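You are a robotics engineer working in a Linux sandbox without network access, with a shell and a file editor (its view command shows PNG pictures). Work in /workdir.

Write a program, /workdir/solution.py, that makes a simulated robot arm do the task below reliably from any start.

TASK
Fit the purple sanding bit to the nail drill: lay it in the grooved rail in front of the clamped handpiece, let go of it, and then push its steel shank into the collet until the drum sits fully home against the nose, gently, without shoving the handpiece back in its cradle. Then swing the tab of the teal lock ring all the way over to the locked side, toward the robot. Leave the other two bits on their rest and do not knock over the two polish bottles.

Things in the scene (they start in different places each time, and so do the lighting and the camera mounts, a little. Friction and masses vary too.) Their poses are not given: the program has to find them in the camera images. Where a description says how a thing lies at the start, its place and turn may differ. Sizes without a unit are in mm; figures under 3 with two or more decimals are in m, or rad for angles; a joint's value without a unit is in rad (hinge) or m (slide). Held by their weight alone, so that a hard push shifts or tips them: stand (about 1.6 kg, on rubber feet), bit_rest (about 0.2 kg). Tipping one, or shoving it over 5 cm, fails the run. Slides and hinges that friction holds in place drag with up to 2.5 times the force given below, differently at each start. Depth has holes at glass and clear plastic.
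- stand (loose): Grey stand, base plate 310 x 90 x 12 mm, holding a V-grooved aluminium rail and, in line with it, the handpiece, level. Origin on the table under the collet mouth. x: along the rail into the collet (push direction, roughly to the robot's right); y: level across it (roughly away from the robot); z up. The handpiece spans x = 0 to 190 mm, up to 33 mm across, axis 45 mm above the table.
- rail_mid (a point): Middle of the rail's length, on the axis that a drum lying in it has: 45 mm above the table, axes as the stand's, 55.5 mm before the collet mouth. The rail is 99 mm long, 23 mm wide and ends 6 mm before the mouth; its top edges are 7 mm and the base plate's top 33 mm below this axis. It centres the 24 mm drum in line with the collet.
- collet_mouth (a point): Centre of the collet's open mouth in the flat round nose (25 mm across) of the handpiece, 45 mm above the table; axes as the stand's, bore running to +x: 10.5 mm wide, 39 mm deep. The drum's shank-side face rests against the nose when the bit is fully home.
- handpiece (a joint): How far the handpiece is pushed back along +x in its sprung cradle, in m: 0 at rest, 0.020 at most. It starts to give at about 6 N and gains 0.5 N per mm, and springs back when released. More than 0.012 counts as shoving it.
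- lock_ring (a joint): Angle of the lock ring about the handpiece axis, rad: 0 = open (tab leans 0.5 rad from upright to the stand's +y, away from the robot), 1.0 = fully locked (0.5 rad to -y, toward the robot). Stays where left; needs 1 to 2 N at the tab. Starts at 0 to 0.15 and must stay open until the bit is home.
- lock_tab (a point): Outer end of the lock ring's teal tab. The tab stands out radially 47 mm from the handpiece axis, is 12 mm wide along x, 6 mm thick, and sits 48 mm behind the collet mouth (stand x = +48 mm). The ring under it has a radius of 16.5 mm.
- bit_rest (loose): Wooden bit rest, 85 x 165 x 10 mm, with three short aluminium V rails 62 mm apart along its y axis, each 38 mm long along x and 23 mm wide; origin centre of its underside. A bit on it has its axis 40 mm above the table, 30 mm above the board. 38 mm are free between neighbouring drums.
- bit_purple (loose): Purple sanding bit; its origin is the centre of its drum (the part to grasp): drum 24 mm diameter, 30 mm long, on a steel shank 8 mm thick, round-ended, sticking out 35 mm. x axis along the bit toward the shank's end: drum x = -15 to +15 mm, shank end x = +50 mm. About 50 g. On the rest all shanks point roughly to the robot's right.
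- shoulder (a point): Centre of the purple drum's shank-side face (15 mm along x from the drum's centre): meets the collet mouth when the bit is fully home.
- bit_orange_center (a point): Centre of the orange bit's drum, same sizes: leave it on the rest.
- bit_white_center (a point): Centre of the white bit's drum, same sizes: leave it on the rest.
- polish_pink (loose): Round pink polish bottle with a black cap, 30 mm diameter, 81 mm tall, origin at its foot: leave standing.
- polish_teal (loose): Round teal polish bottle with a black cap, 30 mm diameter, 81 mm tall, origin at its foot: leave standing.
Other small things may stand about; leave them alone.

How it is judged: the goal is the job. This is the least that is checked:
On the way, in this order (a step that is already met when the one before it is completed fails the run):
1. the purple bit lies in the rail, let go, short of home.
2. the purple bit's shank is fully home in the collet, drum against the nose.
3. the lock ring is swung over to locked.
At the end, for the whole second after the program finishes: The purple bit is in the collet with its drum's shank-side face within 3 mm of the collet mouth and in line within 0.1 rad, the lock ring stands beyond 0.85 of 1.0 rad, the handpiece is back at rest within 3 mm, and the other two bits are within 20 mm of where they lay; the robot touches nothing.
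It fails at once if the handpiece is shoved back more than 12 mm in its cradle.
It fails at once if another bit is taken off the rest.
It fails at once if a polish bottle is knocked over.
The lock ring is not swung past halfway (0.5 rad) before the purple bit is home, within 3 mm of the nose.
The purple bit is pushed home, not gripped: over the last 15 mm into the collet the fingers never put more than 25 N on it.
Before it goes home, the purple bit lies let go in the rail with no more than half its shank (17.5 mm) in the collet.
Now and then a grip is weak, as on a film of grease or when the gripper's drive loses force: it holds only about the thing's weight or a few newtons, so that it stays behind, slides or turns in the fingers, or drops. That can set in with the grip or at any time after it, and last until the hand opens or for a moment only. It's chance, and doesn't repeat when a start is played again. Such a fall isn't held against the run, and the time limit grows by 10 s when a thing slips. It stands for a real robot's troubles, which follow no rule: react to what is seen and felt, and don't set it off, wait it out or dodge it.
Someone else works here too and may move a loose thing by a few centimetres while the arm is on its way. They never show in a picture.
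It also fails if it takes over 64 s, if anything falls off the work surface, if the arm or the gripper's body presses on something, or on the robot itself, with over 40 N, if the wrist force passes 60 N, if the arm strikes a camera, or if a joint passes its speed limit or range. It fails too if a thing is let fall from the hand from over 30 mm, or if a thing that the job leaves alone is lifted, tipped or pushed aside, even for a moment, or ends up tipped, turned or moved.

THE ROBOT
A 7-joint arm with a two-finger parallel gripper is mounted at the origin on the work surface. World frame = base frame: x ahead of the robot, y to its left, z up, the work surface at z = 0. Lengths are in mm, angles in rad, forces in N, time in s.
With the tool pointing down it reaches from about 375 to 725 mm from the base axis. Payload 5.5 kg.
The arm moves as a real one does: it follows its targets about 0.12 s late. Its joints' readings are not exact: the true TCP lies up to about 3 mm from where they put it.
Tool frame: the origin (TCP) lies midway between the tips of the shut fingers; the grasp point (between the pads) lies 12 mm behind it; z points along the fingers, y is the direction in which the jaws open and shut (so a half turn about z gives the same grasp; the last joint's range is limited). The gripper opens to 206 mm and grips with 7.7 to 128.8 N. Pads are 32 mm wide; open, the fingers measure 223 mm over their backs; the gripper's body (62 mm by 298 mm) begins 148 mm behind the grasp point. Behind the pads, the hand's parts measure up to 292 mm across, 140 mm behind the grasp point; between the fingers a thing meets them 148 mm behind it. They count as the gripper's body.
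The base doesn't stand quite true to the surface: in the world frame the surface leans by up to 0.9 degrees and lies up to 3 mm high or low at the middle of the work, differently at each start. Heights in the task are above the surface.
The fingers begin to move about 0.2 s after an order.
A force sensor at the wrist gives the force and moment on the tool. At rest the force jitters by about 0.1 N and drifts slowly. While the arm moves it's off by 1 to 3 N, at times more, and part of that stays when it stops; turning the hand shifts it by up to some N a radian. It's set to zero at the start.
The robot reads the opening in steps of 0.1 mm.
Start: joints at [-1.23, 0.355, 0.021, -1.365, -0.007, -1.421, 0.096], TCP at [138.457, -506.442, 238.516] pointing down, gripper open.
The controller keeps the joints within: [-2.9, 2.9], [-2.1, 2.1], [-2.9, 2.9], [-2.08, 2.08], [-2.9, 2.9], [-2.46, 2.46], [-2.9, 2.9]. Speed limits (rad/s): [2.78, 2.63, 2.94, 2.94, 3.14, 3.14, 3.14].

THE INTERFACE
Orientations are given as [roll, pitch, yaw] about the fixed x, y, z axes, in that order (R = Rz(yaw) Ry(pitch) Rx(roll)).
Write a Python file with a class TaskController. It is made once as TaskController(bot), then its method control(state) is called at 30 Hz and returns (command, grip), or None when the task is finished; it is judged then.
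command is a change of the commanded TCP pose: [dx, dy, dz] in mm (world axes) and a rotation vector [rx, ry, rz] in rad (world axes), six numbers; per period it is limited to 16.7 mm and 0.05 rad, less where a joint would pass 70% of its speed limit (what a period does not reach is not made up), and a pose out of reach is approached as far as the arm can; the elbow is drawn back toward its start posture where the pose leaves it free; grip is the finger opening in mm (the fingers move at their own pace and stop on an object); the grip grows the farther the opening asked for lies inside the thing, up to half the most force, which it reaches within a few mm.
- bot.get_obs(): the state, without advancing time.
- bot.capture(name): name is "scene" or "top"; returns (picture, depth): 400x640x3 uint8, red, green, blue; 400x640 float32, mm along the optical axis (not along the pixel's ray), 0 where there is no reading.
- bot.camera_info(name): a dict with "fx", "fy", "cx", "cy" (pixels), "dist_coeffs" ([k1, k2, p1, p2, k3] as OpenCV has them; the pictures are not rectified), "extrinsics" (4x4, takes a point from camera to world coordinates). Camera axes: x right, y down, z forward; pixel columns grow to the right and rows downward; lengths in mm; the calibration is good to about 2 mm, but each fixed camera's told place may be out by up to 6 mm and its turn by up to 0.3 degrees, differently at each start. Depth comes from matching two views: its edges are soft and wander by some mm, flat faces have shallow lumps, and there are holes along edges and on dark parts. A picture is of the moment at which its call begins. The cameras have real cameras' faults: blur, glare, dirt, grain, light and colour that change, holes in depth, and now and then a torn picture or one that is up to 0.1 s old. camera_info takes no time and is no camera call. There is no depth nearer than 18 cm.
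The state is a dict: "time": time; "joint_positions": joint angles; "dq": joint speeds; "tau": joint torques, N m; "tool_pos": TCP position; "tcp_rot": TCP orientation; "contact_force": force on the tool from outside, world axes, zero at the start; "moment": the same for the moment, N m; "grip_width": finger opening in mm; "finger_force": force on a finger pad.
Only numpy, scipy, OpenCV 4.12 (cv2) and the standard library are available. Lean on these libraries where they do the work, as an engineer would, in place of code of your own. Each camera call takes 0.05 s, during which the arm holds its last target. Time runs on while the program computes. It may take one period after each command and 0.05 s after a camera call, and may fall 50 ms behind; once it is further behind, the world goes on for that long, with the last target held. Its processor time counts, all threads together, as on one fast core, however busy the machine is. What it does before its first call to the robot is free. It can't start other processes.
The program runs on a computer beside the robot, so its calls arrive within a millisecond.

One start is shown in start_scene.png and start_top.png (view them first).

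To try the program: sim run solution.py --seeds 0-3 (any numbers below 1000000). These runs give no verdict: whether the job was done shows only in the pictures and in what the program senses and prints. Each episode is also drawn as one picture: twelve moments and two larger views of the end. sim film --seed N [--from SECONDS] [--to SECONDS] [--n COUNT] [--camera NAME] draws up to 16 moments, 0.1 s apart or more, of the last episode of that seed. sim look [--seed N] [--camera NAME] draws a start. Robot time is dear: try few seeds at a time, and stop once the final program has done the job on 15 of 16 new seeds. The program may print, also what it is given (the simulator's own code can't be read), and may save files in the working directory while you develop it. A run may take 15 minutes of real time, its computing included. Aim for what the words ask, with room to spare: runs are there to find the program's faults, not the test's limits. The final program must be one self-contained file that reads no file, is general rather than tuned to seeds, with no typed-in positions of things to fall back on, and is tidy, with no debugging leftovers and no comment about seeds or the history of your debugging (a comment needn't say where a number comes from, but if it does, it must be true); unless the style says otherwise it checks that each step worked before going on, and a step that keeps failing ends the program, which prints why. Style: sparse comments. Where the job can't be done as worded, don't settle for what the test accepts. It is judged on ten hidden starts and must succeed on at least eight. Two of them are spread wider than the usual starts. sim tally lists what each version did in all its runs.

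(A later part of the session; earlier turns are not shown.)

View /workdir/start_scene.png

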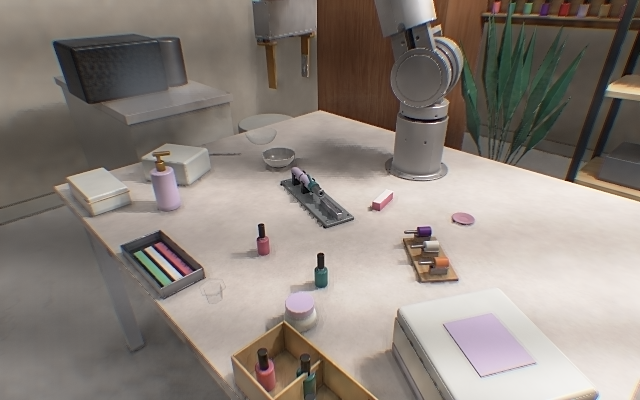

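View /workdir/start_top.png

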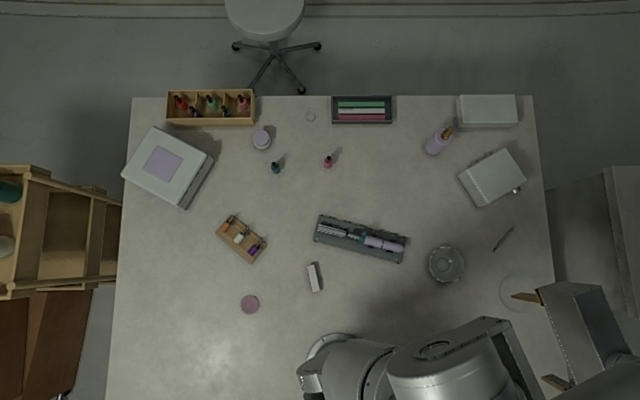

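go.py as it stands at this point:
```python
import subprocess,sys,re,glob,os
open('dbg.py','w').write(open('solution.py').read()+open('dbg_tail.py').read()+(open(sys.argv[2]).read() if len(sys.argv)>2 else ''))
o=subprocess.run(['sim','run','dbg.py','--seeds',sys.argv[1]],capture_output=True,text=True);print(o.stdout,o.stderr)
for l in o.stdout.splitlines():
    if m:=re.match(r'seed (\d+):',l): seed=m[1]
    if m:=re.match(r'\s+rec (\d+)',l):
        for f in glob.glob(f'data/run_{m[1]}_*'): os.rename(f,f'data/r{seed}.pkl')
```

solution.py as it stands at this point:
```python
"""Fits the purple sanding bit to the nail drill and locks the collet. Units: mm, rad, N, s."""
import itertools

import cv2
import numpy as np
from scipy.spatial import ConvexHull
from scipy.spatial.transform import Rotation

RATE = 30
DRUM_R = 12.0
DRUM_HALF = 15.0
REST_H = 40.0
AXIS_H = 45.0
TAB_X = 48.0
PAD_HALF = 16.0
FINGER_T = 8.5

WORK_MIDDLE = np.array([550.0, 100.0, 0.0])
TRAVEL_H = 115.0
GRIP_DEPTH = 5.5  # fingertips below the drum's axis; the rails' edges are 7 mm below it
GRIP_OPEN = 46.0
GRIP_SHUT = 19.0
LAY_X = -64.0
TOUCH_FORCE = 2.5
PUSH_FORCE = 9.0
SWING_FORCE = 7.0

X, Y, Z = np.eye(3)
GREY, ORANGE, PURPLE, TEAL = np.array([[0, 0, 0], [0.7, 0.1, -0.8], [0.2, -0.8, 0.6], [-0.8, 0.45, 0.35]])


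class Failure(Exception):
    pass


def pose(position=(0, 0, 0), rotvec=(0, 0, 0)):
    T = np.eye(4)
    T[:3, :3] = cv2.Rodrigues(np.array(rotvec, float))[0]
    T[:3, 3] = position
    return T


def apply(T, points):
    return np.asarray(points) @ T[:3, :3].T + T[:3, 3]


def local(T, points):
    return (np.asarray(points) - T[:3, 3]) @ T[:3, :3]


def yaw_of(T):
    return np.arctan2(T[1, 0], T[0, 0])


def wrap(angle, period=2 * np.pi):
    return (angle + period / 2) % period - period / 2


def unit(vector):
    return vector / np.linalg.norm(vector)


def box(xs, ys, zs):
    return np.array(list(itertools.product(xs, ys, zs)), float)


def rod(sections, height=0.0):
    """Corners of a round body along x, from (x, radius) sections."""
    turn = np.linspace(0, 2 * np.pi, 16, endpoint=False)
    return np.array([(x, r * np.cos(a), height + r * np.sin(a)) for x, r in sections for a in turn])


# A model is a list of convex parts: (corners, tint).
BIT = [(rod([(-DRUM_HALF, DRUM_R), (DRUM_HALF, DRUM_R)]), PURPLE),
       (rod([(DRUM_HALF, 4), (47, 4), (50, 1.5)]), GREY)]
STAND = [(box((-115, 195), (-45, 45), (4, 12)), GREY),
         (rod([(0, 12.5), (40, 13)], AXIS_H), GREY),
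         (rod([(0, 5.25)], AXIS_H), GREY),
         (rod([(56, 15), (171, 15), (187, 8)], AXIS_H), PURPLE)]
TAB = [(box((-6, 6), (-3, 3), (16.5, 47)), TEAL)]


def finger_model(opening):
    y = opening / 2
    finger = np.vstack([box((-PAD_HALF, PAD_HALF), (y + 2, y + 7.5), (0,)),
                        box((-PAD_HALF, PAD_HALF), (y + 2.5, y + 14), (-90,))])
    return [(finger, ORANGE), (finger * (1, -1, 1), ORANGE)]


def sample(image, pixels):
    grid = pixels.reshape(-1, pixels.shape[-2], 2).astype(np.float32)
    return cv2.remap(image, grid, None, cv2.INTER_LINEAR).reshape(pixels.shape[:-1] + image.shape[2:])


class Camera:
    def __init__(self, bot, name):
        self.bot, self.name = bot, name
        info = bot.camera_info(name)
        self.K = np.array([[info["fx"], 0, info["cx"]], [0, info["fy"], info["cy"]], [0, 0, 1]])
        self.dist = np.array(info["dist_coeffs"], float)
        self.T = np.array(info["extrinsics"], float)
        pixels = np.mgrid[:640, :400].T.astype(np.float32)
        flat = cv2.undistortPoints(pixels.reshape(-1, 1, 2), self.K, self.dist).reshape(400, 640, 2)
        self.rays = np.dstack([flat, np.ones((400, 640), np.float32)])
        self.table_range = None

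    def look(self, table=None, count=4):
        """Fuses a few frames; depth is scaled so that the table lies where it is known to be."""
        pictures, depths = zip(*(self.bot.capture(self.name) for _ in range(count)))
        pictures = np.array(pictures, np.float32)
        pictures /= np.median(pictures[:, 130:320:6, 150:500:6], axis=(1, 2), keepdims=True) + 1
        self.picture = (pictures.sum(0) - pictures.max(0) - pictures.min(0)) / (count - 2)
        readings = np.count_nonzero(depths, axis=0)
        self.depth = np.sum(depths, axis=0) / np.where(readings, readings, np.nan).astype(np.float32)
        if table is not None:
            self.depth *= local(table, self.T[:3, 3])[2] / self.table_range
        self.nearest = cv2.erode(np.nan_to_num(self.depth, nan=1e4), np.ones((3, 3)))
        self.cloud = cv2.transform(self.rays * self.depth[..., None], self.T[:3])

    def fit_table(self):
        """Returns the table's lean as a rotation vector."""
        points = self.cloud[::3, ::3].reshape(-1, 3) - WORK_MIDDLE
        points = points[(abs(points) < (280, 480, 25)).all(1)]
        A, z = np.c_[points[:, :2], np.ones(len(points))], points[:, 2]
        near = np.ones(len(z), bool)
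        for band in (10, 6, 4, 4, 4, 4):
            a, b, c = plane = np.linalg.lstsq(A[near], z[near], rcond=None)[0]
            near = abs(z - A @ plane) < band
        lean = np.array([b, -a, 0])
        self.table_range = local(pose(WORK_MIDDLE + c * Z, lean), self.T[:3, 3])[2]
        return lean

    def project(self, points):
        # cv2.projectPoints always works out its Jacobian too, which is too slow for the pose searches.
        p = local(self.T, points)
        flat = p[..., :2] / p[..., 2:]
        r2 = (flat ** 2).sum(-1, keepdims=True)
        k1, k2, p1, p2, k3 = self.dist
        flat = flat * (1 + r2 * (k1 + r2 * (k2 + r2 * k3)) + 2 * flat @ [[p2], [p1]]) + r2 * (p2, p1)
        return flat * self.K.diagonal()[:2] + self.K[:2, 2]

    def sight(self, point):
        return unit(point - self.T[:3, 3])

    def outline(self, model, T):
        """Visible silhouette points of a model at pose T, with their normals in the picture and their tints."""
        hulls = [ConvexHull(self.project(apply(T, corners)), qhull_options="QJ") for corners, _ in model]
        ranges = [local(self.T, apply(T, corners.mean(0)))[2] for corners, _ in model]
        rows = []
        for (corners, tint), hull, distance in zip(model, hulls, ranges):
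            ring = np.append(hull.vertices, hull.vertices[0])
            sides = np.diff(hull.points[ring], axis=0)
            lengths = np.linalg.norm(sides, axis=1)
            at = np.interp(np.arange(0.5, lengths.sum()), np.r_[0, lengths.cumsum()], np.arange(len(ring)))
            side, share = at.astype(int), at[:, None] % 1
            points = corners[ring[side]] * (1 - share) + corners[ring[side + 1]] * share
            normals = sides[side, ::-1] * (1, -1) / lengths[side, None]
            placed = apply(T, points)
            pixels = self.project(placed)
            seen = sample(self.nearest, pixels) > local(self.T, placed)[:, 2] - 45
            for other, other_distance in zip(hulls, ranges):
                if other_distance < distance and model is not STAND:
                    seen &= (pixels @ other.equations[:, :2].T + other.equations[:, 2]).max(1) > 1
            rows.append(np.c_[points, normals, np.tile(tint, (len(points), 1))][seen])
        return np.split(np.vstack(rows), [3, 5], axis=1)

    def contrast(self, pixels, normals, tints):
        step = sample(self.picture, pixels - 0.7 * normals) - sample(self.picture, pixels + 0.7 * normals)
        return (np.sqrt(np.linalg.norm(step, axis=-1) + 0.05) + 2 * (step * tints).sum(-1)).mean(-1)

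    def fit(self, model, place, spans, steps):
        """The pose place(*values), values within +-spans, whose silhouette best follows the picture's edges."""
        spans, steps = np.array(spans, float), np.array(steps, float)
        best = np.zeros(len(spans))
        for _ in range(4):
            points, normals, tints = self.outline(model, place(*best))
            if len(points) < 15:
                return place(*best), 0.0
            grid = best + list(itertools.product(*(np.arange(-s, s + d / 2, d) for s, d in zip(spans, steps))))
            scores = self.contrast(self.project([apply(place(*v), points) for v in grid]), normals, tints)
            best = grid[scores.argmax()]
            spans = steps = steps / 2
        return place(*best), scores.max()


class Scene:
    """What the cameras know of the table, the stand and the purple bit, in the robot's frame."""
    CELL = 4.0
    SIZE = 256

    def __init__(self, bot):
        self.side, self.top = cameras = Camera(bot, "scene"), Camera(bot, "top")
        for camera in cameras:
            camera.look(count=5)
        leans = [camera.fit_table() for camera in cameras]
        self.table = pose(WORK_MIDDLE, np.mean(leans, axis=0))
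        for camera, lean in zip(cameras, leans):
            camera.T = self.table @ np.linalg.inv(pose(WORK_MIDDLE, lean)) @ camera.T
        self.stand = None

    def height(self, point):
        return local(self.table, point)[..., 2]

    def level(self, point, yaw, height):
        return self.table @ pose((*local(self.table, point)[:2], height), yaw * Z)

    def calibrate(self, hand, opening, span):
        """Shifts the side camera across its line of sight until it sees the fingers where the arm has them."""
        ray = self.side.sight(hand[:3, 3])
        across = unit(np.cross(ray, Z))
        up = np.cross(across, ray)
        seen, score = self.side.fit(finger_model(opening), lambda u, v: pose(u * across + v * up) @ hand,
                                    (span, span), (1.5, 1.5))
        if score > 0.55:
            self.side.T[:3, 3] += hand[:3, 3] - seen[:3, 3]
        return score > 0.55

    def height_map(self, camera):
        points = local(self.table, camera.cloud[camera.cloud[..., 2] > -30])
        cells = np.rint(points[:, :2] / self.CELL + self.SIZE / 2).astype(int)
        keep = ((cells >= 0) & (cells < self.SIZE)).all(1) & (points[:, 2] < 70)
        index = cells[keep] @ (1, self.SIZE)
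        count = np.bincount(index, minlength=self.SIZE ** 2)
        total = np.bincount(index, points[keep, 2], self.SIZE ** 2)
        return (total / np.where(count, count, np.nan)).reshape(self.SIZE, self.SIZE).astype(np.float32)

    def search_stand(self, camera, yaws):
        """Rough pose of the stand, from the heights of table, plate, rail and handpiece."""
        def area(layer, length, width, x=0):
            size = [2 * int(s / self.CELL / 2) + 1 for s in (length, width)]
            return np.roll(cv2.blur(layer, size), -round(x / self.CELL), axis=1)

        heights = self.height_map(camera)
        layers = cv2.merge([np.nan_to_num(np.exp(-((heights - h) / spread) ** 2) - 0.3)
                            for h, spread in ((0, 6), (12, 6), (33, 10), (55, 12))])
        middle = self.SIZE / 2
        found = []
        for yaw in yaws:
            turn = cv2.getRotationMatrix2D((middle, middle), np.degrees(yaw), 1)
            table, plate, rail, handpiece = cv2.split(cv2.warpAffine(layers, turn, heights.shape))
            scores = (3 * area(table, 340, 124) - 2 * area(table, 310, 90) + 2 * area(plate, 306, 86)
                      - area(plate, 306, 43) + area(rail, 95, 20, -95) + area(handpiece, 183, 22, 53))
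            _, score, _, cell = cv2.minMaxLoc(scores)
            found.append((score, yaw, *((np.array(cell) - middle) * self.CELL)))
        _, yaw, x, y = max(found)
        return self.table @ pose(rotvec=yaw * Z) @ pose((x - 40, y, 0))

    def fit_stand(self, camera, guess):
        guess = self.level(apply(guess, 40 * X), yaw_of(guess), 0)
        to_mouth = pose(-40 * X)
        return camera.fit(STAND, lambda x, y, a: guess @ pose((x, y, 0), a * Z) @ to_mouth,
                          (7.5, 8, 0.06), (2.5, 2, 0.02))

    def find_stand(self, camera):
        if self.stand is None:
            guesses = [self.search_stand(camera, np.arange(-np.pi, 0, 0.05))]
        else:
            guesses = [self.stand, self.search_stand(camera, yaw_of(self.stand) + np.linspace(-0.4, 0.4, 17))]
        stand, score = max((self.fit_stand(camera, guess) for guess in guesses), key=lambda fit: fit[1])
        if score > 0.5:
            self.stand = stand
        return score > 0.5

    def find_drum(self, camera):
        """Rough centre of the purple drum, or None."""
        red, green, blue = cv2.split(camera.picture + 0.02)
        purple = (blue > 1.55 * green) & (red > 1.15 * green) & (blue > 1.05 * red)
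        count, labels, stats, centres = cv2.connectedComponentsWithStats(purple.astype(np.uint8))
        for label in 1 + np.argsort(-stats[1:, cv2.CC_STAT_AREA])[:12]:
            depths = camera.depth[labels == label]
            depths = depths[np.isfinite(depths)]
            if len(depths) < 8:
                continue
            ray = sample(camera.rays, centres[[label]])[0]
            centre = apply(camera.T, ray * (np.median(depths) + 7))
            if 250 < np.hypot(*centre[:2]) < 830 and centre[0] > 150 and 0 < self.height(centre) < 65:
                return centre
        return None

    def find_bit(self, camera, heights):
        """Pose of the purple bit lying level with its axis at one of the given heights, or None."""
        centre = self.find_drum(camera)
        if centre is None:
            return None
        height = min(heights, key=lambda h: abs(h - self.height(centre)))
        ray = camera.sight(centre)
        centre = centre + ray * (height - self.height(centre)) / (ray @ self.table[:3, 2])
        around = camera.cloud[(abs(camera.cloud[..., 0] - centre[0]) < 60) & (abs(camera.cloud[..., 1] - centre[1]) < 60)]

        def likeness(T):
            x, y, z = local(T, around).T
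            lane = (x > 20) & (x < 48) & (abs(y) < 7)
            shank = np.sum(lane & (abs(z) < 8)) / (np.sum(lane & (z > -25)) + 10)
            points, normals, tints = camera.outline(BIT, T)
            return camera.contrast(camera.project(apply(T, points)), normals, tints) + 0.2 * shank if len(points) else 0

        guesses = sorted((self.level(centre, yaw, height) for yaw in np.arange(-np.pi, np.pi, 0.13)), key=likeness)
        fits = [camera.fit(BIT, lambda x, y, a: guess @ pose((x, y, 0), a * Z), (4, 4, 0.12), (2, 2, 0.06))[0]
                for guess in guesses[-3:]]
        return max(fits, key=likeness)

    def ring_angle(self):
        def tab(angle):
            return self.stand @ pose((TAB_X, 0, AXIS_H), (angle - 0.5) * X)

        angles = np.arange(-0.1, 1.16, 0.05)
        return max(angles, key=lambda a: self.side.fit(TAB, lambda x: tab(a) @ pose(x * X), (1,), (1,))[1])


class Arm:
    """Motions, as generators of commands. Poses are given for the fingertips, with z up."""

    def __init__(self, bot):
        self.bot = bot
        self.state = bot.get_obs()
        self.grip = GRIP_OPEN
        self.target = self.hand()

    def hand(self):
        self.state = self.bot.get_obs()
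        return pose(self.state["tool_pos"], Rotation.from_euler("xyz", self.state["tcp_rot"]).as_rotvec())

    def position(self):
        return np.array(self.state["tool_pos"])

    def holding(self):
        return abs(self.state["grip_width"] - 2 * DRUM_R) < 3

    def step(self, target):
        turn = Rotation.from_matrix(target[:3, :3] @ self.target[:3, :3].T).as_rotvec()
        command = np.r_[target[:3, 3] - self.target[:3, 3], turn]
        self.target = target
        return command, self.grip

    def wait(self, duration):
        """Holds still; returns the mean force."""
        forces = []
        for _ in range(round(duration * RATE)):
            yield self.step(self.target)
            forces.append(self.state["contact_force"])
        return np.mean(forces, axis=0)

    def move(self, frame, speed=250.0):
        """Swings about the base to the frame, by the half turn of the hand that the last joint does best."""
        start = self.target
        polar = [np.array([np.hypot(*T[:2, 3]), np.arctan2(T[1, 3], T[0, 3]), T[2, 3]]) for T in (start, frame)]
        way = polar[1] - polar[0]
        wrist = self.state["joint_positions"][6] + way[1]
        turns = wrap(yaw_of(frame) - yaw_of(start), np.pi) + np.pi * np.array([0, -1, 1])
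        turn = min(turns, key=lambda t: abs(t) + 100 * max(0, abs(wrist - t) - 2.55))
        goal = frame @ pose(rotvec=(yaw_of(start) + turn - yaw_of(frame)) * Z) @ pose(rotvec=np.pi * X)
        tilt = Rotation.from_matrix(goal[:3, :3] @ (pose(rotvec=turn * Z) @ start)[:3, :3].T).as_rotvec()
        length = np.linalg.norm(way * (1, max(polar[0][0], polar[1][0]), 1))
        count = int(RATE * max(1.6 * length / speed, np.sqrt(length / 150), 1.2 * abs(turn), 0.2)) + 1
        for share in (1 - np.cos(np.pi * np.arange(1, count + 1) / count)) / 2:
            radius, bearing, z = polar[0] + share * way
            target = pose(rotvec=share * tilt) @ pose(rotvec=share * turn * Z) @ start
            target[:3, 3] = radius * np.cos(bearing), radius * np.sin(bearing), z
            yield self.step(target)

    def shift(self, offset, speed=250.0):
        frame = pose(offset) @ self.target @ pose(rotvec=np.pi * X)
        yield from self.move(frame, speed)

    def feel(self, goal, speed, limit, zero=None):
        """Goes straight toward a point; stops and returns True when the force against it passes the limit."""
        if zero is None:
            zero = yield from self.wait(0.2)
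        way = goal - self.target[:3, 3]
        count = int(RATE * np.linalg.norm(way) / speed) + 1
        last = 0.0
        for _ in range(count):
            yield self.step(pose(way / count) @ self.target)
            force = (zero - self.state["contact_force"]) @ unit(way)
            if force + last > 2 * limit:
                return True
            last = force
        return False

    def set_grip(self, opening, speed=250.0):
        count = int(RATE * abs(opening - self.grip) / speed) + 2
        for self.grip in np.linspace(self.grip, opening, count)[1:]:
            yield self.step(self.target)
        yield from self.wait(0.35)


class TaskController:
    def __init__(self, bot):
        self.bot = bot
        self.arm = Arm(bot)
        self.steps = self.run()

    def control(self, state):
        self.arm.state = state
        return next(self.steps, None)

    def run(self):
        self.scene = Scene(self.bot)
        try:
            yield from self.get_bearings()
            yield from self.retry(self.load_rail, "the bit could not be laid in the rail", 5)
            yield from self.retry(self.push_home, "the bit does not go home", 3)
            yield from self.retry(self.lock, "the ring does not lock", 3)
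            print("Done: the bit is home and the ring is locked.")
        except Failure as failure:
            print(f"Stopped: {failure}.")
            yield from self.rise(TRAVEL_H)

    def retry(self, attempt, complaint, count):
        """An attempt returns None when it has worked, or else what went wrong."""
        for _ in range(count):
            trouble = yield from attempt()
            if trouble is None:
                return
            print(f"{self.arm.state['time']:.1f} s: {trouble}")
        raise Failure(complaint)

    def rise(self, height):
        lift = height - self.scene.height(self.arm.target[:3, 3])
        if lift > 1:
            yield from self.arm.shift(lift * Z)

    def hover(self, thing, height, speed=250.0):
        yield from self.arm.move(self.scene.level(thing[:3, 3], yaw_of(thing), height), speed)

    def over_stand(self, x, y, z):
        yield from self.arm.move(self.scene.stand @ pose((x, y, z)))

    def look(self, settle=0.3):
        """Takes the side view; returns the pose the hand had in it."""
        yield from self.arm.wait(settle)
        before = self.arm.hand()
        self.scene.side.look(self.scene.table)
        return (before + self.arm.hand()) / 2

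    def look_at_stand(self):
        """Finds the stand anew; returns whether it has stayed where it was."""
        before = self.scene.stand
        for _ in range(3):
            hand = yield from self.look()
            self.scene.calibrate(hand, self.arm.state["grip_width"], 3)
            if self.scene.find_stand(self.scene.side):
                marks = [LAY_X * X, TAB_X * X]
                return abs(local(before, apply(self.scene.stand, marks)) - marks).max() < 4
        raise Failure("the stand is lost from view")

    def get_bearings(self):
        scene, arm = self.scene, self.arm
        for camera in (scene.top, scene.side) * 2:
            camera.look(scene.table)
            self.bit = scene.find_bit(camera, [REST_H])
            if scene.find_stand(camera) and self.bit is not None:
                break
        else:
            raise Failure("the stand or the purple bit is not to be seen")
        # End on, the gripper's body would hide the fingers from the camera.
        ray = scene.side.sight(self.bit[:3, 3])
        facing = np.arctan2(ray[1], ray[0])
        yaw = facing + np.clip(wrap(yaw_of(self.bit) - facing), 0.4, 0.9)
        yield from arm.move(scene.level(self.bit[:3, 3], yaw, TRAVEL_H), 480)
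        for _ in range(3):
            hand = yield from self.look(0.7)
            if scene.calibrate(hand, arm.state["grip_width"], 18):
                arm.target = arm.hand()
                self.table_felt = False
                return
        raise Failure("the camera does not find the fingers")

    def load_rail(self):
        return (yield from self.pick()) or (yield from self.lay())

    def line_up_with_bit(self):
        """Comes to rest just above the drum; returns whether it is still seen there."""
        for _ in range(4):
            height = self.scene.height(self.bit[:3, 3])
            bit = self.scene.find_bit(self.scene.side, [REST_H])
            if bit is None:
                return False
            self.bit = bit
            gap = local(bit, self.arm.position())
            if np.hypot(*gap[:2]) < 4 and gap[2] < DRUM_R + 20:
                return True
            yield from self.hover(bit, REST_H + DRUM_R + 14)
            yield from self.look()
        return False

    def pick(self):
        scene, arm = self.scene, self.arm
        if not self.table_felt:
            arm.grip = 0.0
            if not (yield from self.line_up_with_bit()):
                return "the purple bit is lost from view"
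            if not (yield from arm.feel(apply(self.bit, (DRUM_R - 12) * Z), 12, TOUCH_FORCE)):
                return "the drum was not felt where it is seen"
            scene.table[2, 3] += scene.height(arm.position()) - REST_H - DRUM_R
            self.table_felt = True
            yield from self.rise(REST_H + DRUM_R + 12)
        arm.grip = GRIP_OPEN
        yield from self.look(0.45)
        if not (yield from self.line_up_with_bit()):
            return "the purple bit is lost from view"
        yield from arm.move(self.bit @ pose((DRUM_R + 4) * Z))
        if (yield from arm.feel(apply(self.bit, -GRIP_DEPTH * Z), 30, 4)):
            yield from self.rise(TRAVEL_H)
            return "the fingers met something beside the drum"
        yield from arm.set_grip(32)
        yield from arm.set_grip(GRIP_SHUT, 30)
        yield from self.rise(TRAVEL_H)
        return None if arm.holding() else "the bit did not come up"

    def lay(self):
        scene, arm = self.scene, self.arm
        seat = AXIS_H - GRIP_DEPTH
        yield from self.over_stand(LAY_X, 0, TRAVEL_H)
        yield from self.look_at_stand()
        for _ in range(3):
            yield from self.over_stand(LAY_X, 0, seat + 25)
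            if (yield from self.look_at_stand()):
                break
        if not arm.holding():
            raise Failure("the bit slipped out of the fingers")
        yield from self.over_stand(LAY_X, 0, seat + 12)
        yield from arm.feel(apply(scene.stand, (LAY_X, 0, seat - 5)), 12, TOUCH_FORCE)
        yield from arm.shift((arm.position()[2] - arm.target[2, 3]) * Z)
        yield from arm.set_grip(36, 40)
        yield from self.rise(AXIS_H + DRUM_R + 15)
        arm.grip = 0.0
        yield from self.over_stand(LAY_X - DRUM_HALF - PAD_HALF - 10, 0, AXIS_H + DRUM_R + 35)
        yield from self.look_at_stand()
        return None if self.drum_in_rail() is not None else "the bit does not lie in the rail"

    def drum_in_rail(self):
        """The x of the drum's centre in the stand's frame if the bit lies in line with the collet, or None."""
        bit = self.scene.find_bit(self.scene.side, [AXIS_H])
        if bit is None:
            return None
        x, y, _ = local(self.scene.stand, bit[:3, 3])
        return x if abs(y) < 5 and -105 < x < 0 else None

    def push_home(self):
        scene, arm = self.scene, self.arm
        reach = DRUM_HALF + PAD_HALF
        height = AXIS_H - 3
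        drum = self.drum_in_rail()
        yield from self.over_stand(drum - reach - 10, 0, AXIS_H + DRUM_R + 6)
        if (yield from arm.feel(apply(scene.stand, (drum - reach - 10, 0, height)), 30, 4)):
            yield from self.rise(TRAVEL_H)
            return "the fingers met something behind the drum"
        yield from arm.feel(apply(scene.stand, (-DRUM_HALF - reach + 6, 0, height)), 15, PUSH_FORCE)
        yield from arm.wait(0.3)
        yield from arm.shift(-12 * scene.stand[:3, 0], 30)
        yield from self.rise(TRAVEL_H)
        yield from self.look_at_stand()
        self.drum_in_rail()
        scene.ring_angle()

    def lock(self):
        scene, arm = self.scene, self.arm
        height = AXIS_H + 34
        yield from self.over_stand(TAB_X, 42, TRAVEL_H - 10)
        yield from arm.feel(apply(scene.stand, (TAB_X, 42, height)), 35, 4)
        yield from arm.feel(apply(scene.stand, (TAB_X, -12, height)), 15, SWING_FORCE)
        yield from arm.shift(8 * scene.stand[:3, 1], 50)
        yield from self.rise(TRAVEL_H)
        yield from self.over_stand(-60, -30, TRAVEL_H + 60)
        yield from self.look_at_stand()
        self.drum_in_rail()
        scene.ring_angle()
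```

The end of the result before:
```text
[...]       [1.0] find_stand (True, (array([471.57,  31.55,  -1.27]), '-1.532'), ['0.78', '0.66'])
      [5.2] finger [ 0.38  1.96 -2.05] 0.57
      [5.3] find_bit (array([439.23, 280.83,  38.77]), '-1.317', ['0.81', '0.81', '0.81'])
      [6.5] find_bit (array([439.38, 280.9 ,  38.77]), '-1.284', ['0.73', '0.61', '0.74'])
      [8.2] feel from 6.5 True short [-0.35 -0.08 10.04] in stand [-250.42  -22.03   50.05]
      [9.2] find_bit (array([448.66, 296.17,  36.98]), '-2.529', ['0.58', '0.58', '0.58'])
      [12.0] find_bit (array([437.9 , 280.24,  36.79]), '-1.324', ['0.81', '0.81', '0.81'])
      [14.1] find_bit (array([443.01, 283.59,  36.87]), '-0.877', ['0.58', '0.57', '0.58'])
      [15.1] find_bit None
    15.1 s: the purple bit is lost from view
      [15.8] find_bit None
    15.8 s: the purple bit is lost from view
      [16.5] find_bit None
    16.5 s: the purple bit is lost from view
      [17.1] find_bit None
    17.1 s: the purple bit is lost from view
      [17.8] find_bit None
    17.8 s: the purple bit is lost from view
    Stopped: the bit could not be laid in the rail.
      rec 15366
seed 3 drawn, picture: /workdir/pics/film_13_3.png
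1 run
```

```bash
cd /workdir; cat > rv.py <<'E'
import pickle,sys
from solution import *
np.set_printoptions(precision=2,suppress=True,linewidth=200)
def rec(s): return pickle.load(open(f'data/r{s}.pkl','rb'))
class B:
    def __init__(s,d): s.d=d
    def camera_info(s,n): return s.d['info'][n]
def cam(d,k):
    n,t,p,z,T,table,st=d['looks'][k]; c=Camera(B(d),n); c.T=T.copy(); c.picture=p.astype(np.float32)/170; c.depth=np.where(z>0,z/10,np.nan).astype(np.float32)
    c.nearest=cv2.erode(np.nan_to_num(c.depth,nan=1e4),np.ones((3,3))); c.cloud=cv2.transform(c.rays*c.depth[...,None],c.T[:3]); c.t=t;c.st=st;c.tab=table
    c.hand=pose(st['tool_pos'],Rotation.from_euler('xyz',st['tcp_rot']).as_rotvec()); return c
def draw(c,items,centre,w=38,h=32,z=5,txt=''):
    u,v=c.project(centre).astype(int)
    im=cv2.getRectSubPix(np.clip(c.picture[...,::-1]*190,0,255).astype(np.uint8),(2*w+1,2*h+1),(float(u),float(v)))
    im=cv2.resize(im,None,fx=z,fy=z,interpolation=cv2.INTER_CUBIC)
    for sh,T,*cT in items:
        if cT: c.T=cT[0]
        for p in c.project(apply(T,c.outline(sh,T)[0])): cv2.circle(im,tuple(((p-[u-w,v-h]+.5)*z).astype(int)),1,(0,0,255),-1)
    cv2.putText(im,txt,(3,16),0,.6,(255,0,0),2)
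    return im
def sheet(ims,n,name):
    ims=ims+[ims[0]*0]*(-len(ims)%n)
    cv2.imwrite('pics/'+name,np.vstack([np.hstack(ims[i:i+n]) for i in range(0,len(ims),n)]))
def trace(d,t0,t1,step=1):
    S=d['stand']
    for st,p,g in [l for l in d['log'] if t0<=l[0]['time']<=t1][::step]:
        print('%.2f'%st['time'],local(S,p),local(S,st['tool_pos']),st['contact_force']@S[:3,:3],'%.1f %.1f %.1f'%(g,st['grip_width'],st['finger_force']))
if __name__=='__main__':
    d=rec(sys.argv[1])
    if len(sys.argv)>2: trace(d,float(sys.argv[2]),float(sys.argv[3]),int(sys.argv[4]));sys.exit()
    ims=[]
    for k in range(len(d['looks'])):
        best={}
        for f in d['fits']:
            if f[0]==k and (f[1] not in best or f[4]>best[f[1]][4]): best[f[1]]=f
        c=cam(d,k)
        if k<2: continue
        ctr=apply(best['stand'][3],(-10,0,45)) if 'stand' in best and k>2 else best['bit'][3][:3,3] if 'bit' in best else c.hand[:3,3]
        if 'finger' in best and 'stand' not in best: ctr=c.hand[:3,3]-10*Z
        ims.append(draw(c,[(STAND if f[1]=='stand' else f[2],f[3],f[5]) for f in best.values()],ctr,txt='%d %.1f'%(k,c.t)))
    sheet(ims[:25],5,'rv.png')
E
python3 rv.py 3; python3 rv.py 3 7.6 8.9 1
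```

View /workdir/pics/rv.png

```text
7.62 [-250.44  -21.9    54.97] [-250.4   -22.12   56.25] [ 0.38 -0.08 -0.37] 0.0 0.4 0.0
7.65 [-250.44  -21.9    54.58] [-250.4   -22.11   55.86] [ 0.48  0.02 -0.32] 0.0 0.4 0.0
7.68 [-250.44  -21.89   54.18] [-250.4   -22.1    55.47] [ 0.11 -0.18 -0.11] 0.0 0.4 0.0
7.72 [-250.44  -21.89   53.79] [-250.41  -22.09   55.08] [ 0.41 -0.11 -0.28] 0.0 0.4 0.0
7.75 [-250.44  -21.89   53.39] [-250.41  -22.09   54.68] [ 0.18 -0.02 -0.41] 0.0 0.4 0.0
7.78 [-250.44  -21.89   53.  ] [-250.42  -22.08   54.29] [ 0.34 -0.1  -0.4 ] 0.0 0.4 0.0
7.82 [-250.44  -21.89   52.61] [-250.42  -22.08   53.9 ] [ 0.33  0.   -0.21] 0.0 0.4 0.0
7.85 [-250.44  -21.88   52.21] [-250.42  -22.08   53.5 ] [ 0.39 -0.04 -0.21] 0.0 0.4 0.0
7.88 [-250.44  -21.88   51.82] [-250.43  -22.07   53.11] [ 0.33  0.05 -0.17] 0.0 0.4 0.0
7.92 [-250.45  -21.88   51.42] [-250.43  -22.07   52.72] [ 0.35 -0.12 -0.36] 0.0 0.4 0.0
7.95 [-250.45  -21.88   51.03] [-250.43  -22.07   52.33] [ 0.17 -0.1  -0.25] 0.0 0.4 0.0
7.98 [-250.45  -21.87   50.64] [-250.44  -22.07   51.93] [ 0.16 -0.22 -0.36] 0.0 0.4 0.0
8.02 [-250.45  -21.87   50.24] [-250.44  -22.06   51.55] [ 0.22 -0.19 -0.09] 0.0 0.4 0.0
8.05 [-250.45  -21.87   49.85] [-250.44  -22.05   51.15] [ 0.31  0.04 -0.11] 0.0 0.4 0.0
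8.08 [-250.45  -21.87   49.45] [-250.45  -22.04   50.76] [ 0.31  0.03 -0.35] 0.0 0.4 0.0
8.12 [-250.45  -21.87   49.06] [-250.46  -22.02   50.38] [ 0.76 -0.39  2.12] 0.0 0.4 1.2
8.15 [-250.45  -21.86   48.67] [-250.42  -22.03   50.05] [ 0.43 -2.42 13.83] 0.0 0.4 7.3
8.18 [-250.45  -21.86   49.07] [-250.4   -22.01   49.84] [ 0.58 -4.67 26.58] 0.0 0.4 13.5
8.22 [-250.45  -21.84   50.23] [-250.41  -21.99   49.77] [ 0.98 -6.41 30.42] 0.0 0.4 15.4
8.25 [-250.46  -21.81   52.01] [-250.49  -21.87   49.85] [ 2.07 -5.87 23.35] 0.0 0.4 12.1
8.28 [-250.46  -21.78   54.19] [-250.64  -21.62   50.06] [ 1.4  -3.16 11.47] 0.0 0.4 6.1
8.32 [-250.46  -21.75   56.52] [-250.92  -21.24   50.34] [ 1.61 -1.74  3.08] 0.0 0.4 1.9
8.35 [-250.47  -21.72   58.7 ] [-251.37  -20.73   50.75] [-0.08  0.85 -0.63] 0.0 0.4 0.0
8.38 [-250.47  -21.69   60.48] [-251.42  -20.77   51.38] [ 0.12  0.43 -1.06] 0.0 0.4 0.0
8.42 [-250.47  -21.68   61.64] [-251.05  -21.37   52.48] [ 0.66 -0.24 -1.74] 0.0 0.4 0.0
8.45 [-250.47  -21.67   62.04] [-250.68  -21.94   54.05] [ 0.6  -0.76 -1.22] 0.0 0.4 0.0
8.48 [-250.47  -21.67   62.04] [-250.59  -22.05   55.9 ] [ 0.46 -0.63 -0.53] 46.0 0.4 0.0
8.52 [-250.47  -21.67   62.04] [-250.84  -21.65   57.76] [ 0.3   0.19 -0.08] 46.0 0.4 0.0
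8.55 [-250.47  -21.67   62.04] [-251.22  -21.     59.36] [0.21 0.25 0.04] 46.0 0.4 0.0
8.58 [-250.47  -21.67   62.04] [-251.53  -20.47   60.56] [-0.26  0.7   0.27] 46.0 0.4 0.0
8.62 [-250.47  -21.67   62.04] [-251.63  -20.24   61.31] [-0.39  0.3  -0.02] 46.0 0.4 0.0
8.65 [-250.47  -21.67   62.04] [-251.5   -20.36   61.7 ] [-0.14  0.3   0.01] 46.0 0.4 0.0
8.68 [-250.47  -21.67   62.04] [-251.29  -20.62   61.86] [-0.21  0.14 -0.09] 46.0 3.4 0.0
8.72 [-250.47  -21.67   62.04] [-251.09  -20.91   61.88] [-0.04 -0.38 -0.75] 46.0 9.1 0.0
8.75 [-250.47  -21.67   62.04] [-250.92  -21.15   61.92] [-0.18 -0.11 -0.55] 46.0 16.3 0.0
8.78 [-250.47  -21.67   62.04] [-250.8   -21.35   61.96] [-0.28 -0.12 -0.34] 46.0 24.1 0.0
8.82 [-250.47  -21.67   62.04] [-250.68  -21.53   61.98] [-0.1   0.08 -0.68] 46.0 32.3 0.0
8.85 [-250.47  -21.67   62.04] [-250.57  -21.71   62.02] [-0.01 -0.11 -0.51] 46.0 39.1 0.0
8.88 [-250.47  -21.67   62.04] [-250.47  -21.86   62.05] [ 0.11 -0.23 -0.49] 46.0 42.6 0.0
```

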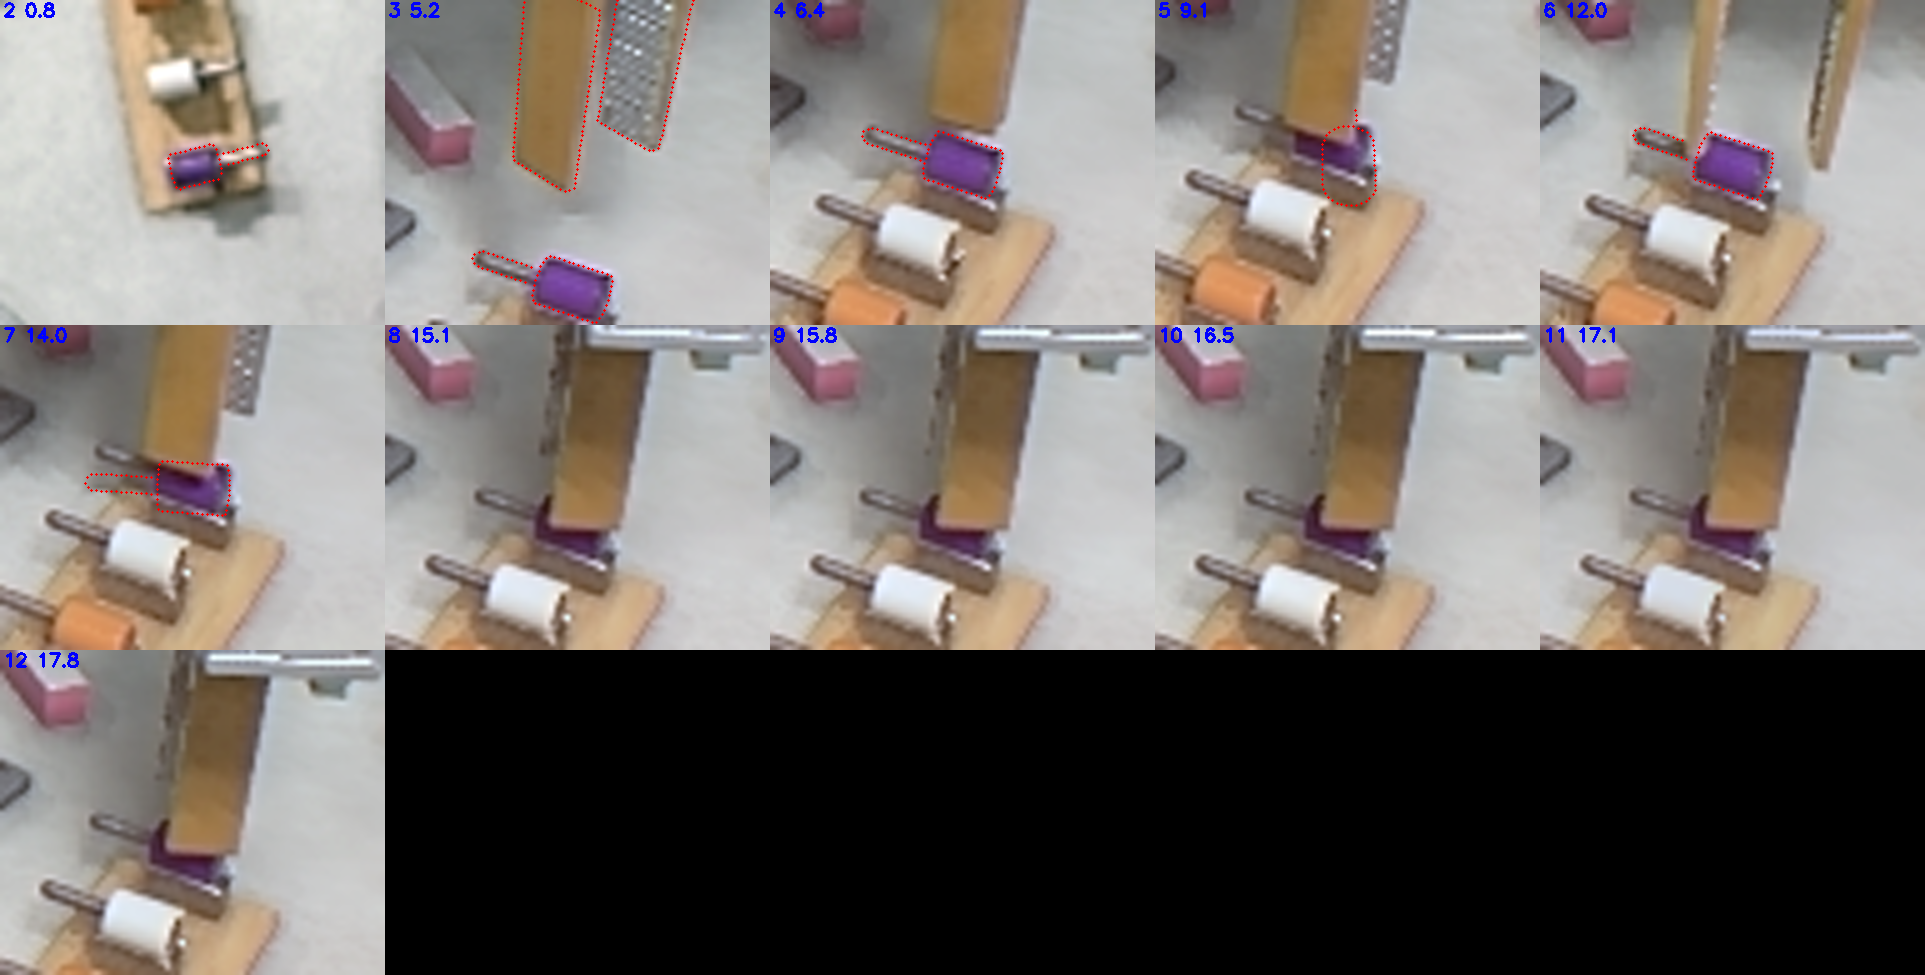

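```bash
cd /workdir; python3 - <<'E'
s=open('solution.py').read()
def rep(a,b):
    global s
    assert a in s,a
    s=s.replace(a,b)
rep('''        last = 0.0
        for _ in range(count):
            yield self.step(pose(way / count) @ self.target)
            force = (zero - self.state["contact_force"]) @ unit(way)
            if force + last > 2 * limit:
                return True
            last = force
''','''        for _ in range(count):
            yield self.step(pose(way / count) @ self.target)
            if (zero - self.state["contact_force"]) @ unit(way) > limit:
                self.contact = self.position()
                lead = (self.target[:3, 3] - self.contact) @ unit(way)
                yield self.step(pose(-(2 * lead + 0.5) * unit(way)) @ self.target)
                return True
''')
rep("Z), 12, TOUCH_FORCE","Z), 8, TOUCH_FORCE")
rep("seat - 5)), 12, TOUCH_FORCE)\n        yield from arm.shift((arm.position()[2] - arm.target[2, 3]) * Z)","seat - 5)), 8, TOUCH_FORCE)")
rep("seat + 12)","seat + 8)")
rep("TOUCH_FORCE = 2.5","TOUCH_FORCE = 2.0")
rep("scene.height(arm.position()) - REST_H","scene.height(arm.contact) - REST_H")
rep("        arm.grip = GRIP_OPEN\n        yield from self.look(0.45)","        yield from self.look()")
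rep("        yield from arm.move(self.bit @","        arm.grip = GRIP_OPEN\n        yield from arm.move(self.bit @")
rep("GRIP_OPEN = 46.0","GRIP_OPEN = 40.0")
rep("30, 4)","20, 4)")
rep("score > 0.55","score > 0.45")
open('solution.py','w').write(s)
E
python3 go.py 3; python3 rv.py 3
```

View /workdir/pics/rv.png

```text
seed 3: ran (38.13 s, 1.1 s of it while the program computed)
  peaks (forces smoothed over 0.04 s; joint_speed as a share of its limit): {'wrist_N': 11.22, 'joint_speed': 0.36}; upsets: ['stand was moved 25 mm at 2.7 s']
  printed:
      [0.8] find_bit (array([439.2 , 278.72,  38.75]), '-1.297', ['0.78', '0.77', '0.78'])
      [0.9] find_stand (True, (array([471.57,  31.55,  -1.24]), '-1.532'), ['0.78', '0.66'])
      [5.1] finger [ 0.65  1.9  -2.36] 0.62
      [5.2] find_bit (array([438.54, 280.64,  38.74]), '-1.324', ['0.82', '0.82', '0.82'])
      [6.3] find_bit (array([438.75, 280.69,  38.75]), '-1.284', ['0.74', '0.62', '0.74'])
      [8.6] feel from 6.3 True short [-0.3  -0.07 10.02] in stand [-250.23  -22.62   50.03]
      [9.5] find_bit (array([437.32, 280.12,  36.93]), '-1.287', ['0.67', '0.75', '0.75'])
      [11.0] feel from 9.7 False short [-0.23 -0.03  2.11] in stand [-249.75  -24.13   34.81]
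      [14.7] finger [-0.05  0.2  -0.16] 0.63
      [14.8] find_stand (True, (array([457.56,  54.3 ,  -3.19]), '-1.522'), ['0.53', '0.66'])
      [15.9] finger [-0.63 -0.53  1.26] 0.62
      [16.0] find_stand (True, (array([459.48,  55.96,  -3.16]), '-1.522'), ['0.65', '0.65'])
      [17.6] feel from 16.4 True short [-0.54 -0.12  5.71] in stand [-63.92  -0.46  40.22]
      [19.9] finger [ 1.07  0.59 -1.9 ] 0.58
      [20.0] find_stand (True, (array([456.26,  53.3 ,  -3.21]), '-1.519'), ['0.66', '0.66'])
      [20.1] find_bit (array([449.36, 117.19,  41.81]), '-1.572', ['0.70', '0.70', '0.70'])
      [20.1] drum_in_rail -64.2
      [20.1] find_bit (array([449.36, 117.19,  41.81]), '-1.572', ['0.70', '0.70', '0.70'])
      [20.1] drum_in_rail -64.2
      [21.8] feel from 20.6 False short [-0.16 -0.15  2.17] in stand [-105.07   -0.13   44.17]
      [26.4] feel from 21.8 False short [-0.09  2.69  0.05] in stand [-42.69   0.05  42.05]
      [28.6] finger [-0.09 -0.33  0.48] 0.60
      [28.6] find_stand (True, (array([457.99,  44.  ,  -3.2 ]), '-1.519'), ['0.68', '0.68'])
      [28.7] find_bit (array([453.3 ,  59.5 ,  41.76]), '-1.644', ['0.69', '0.68', '0.69'])
      [28.7] drum_in_rail -15.8
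      [28.7] ring_angle 0.2
      [30.6] feel from 29.6 False short [-0.2  -0.04  3.76] in stand [48.03 41.86 82.77]
      [34.4] feel from 30.6 False short [2.49 0.15 0.34] in stand [47.98 -9.5  79.31]
      [36.6] finger [-0.11  0.4  -0.33] 0.55
      [36.7] find_stand (True, (array([454.73,  44.14,  -3.25]), '-1.519'), ['0.69', '0.68'])
      [36.7] find_bit (array([450.56,  61.56,  41.73]), '-1.677', ['0.76', '0.75', '0.76'])
      [36.7] drum_in_rail -17.7
      [36.8] ring_angle 1.1
    Done: the bit is home and the ring is locked.
      rec 18667
seed 3 drawn, picture: /workdir/pics/film_14_3.png
1 run
```

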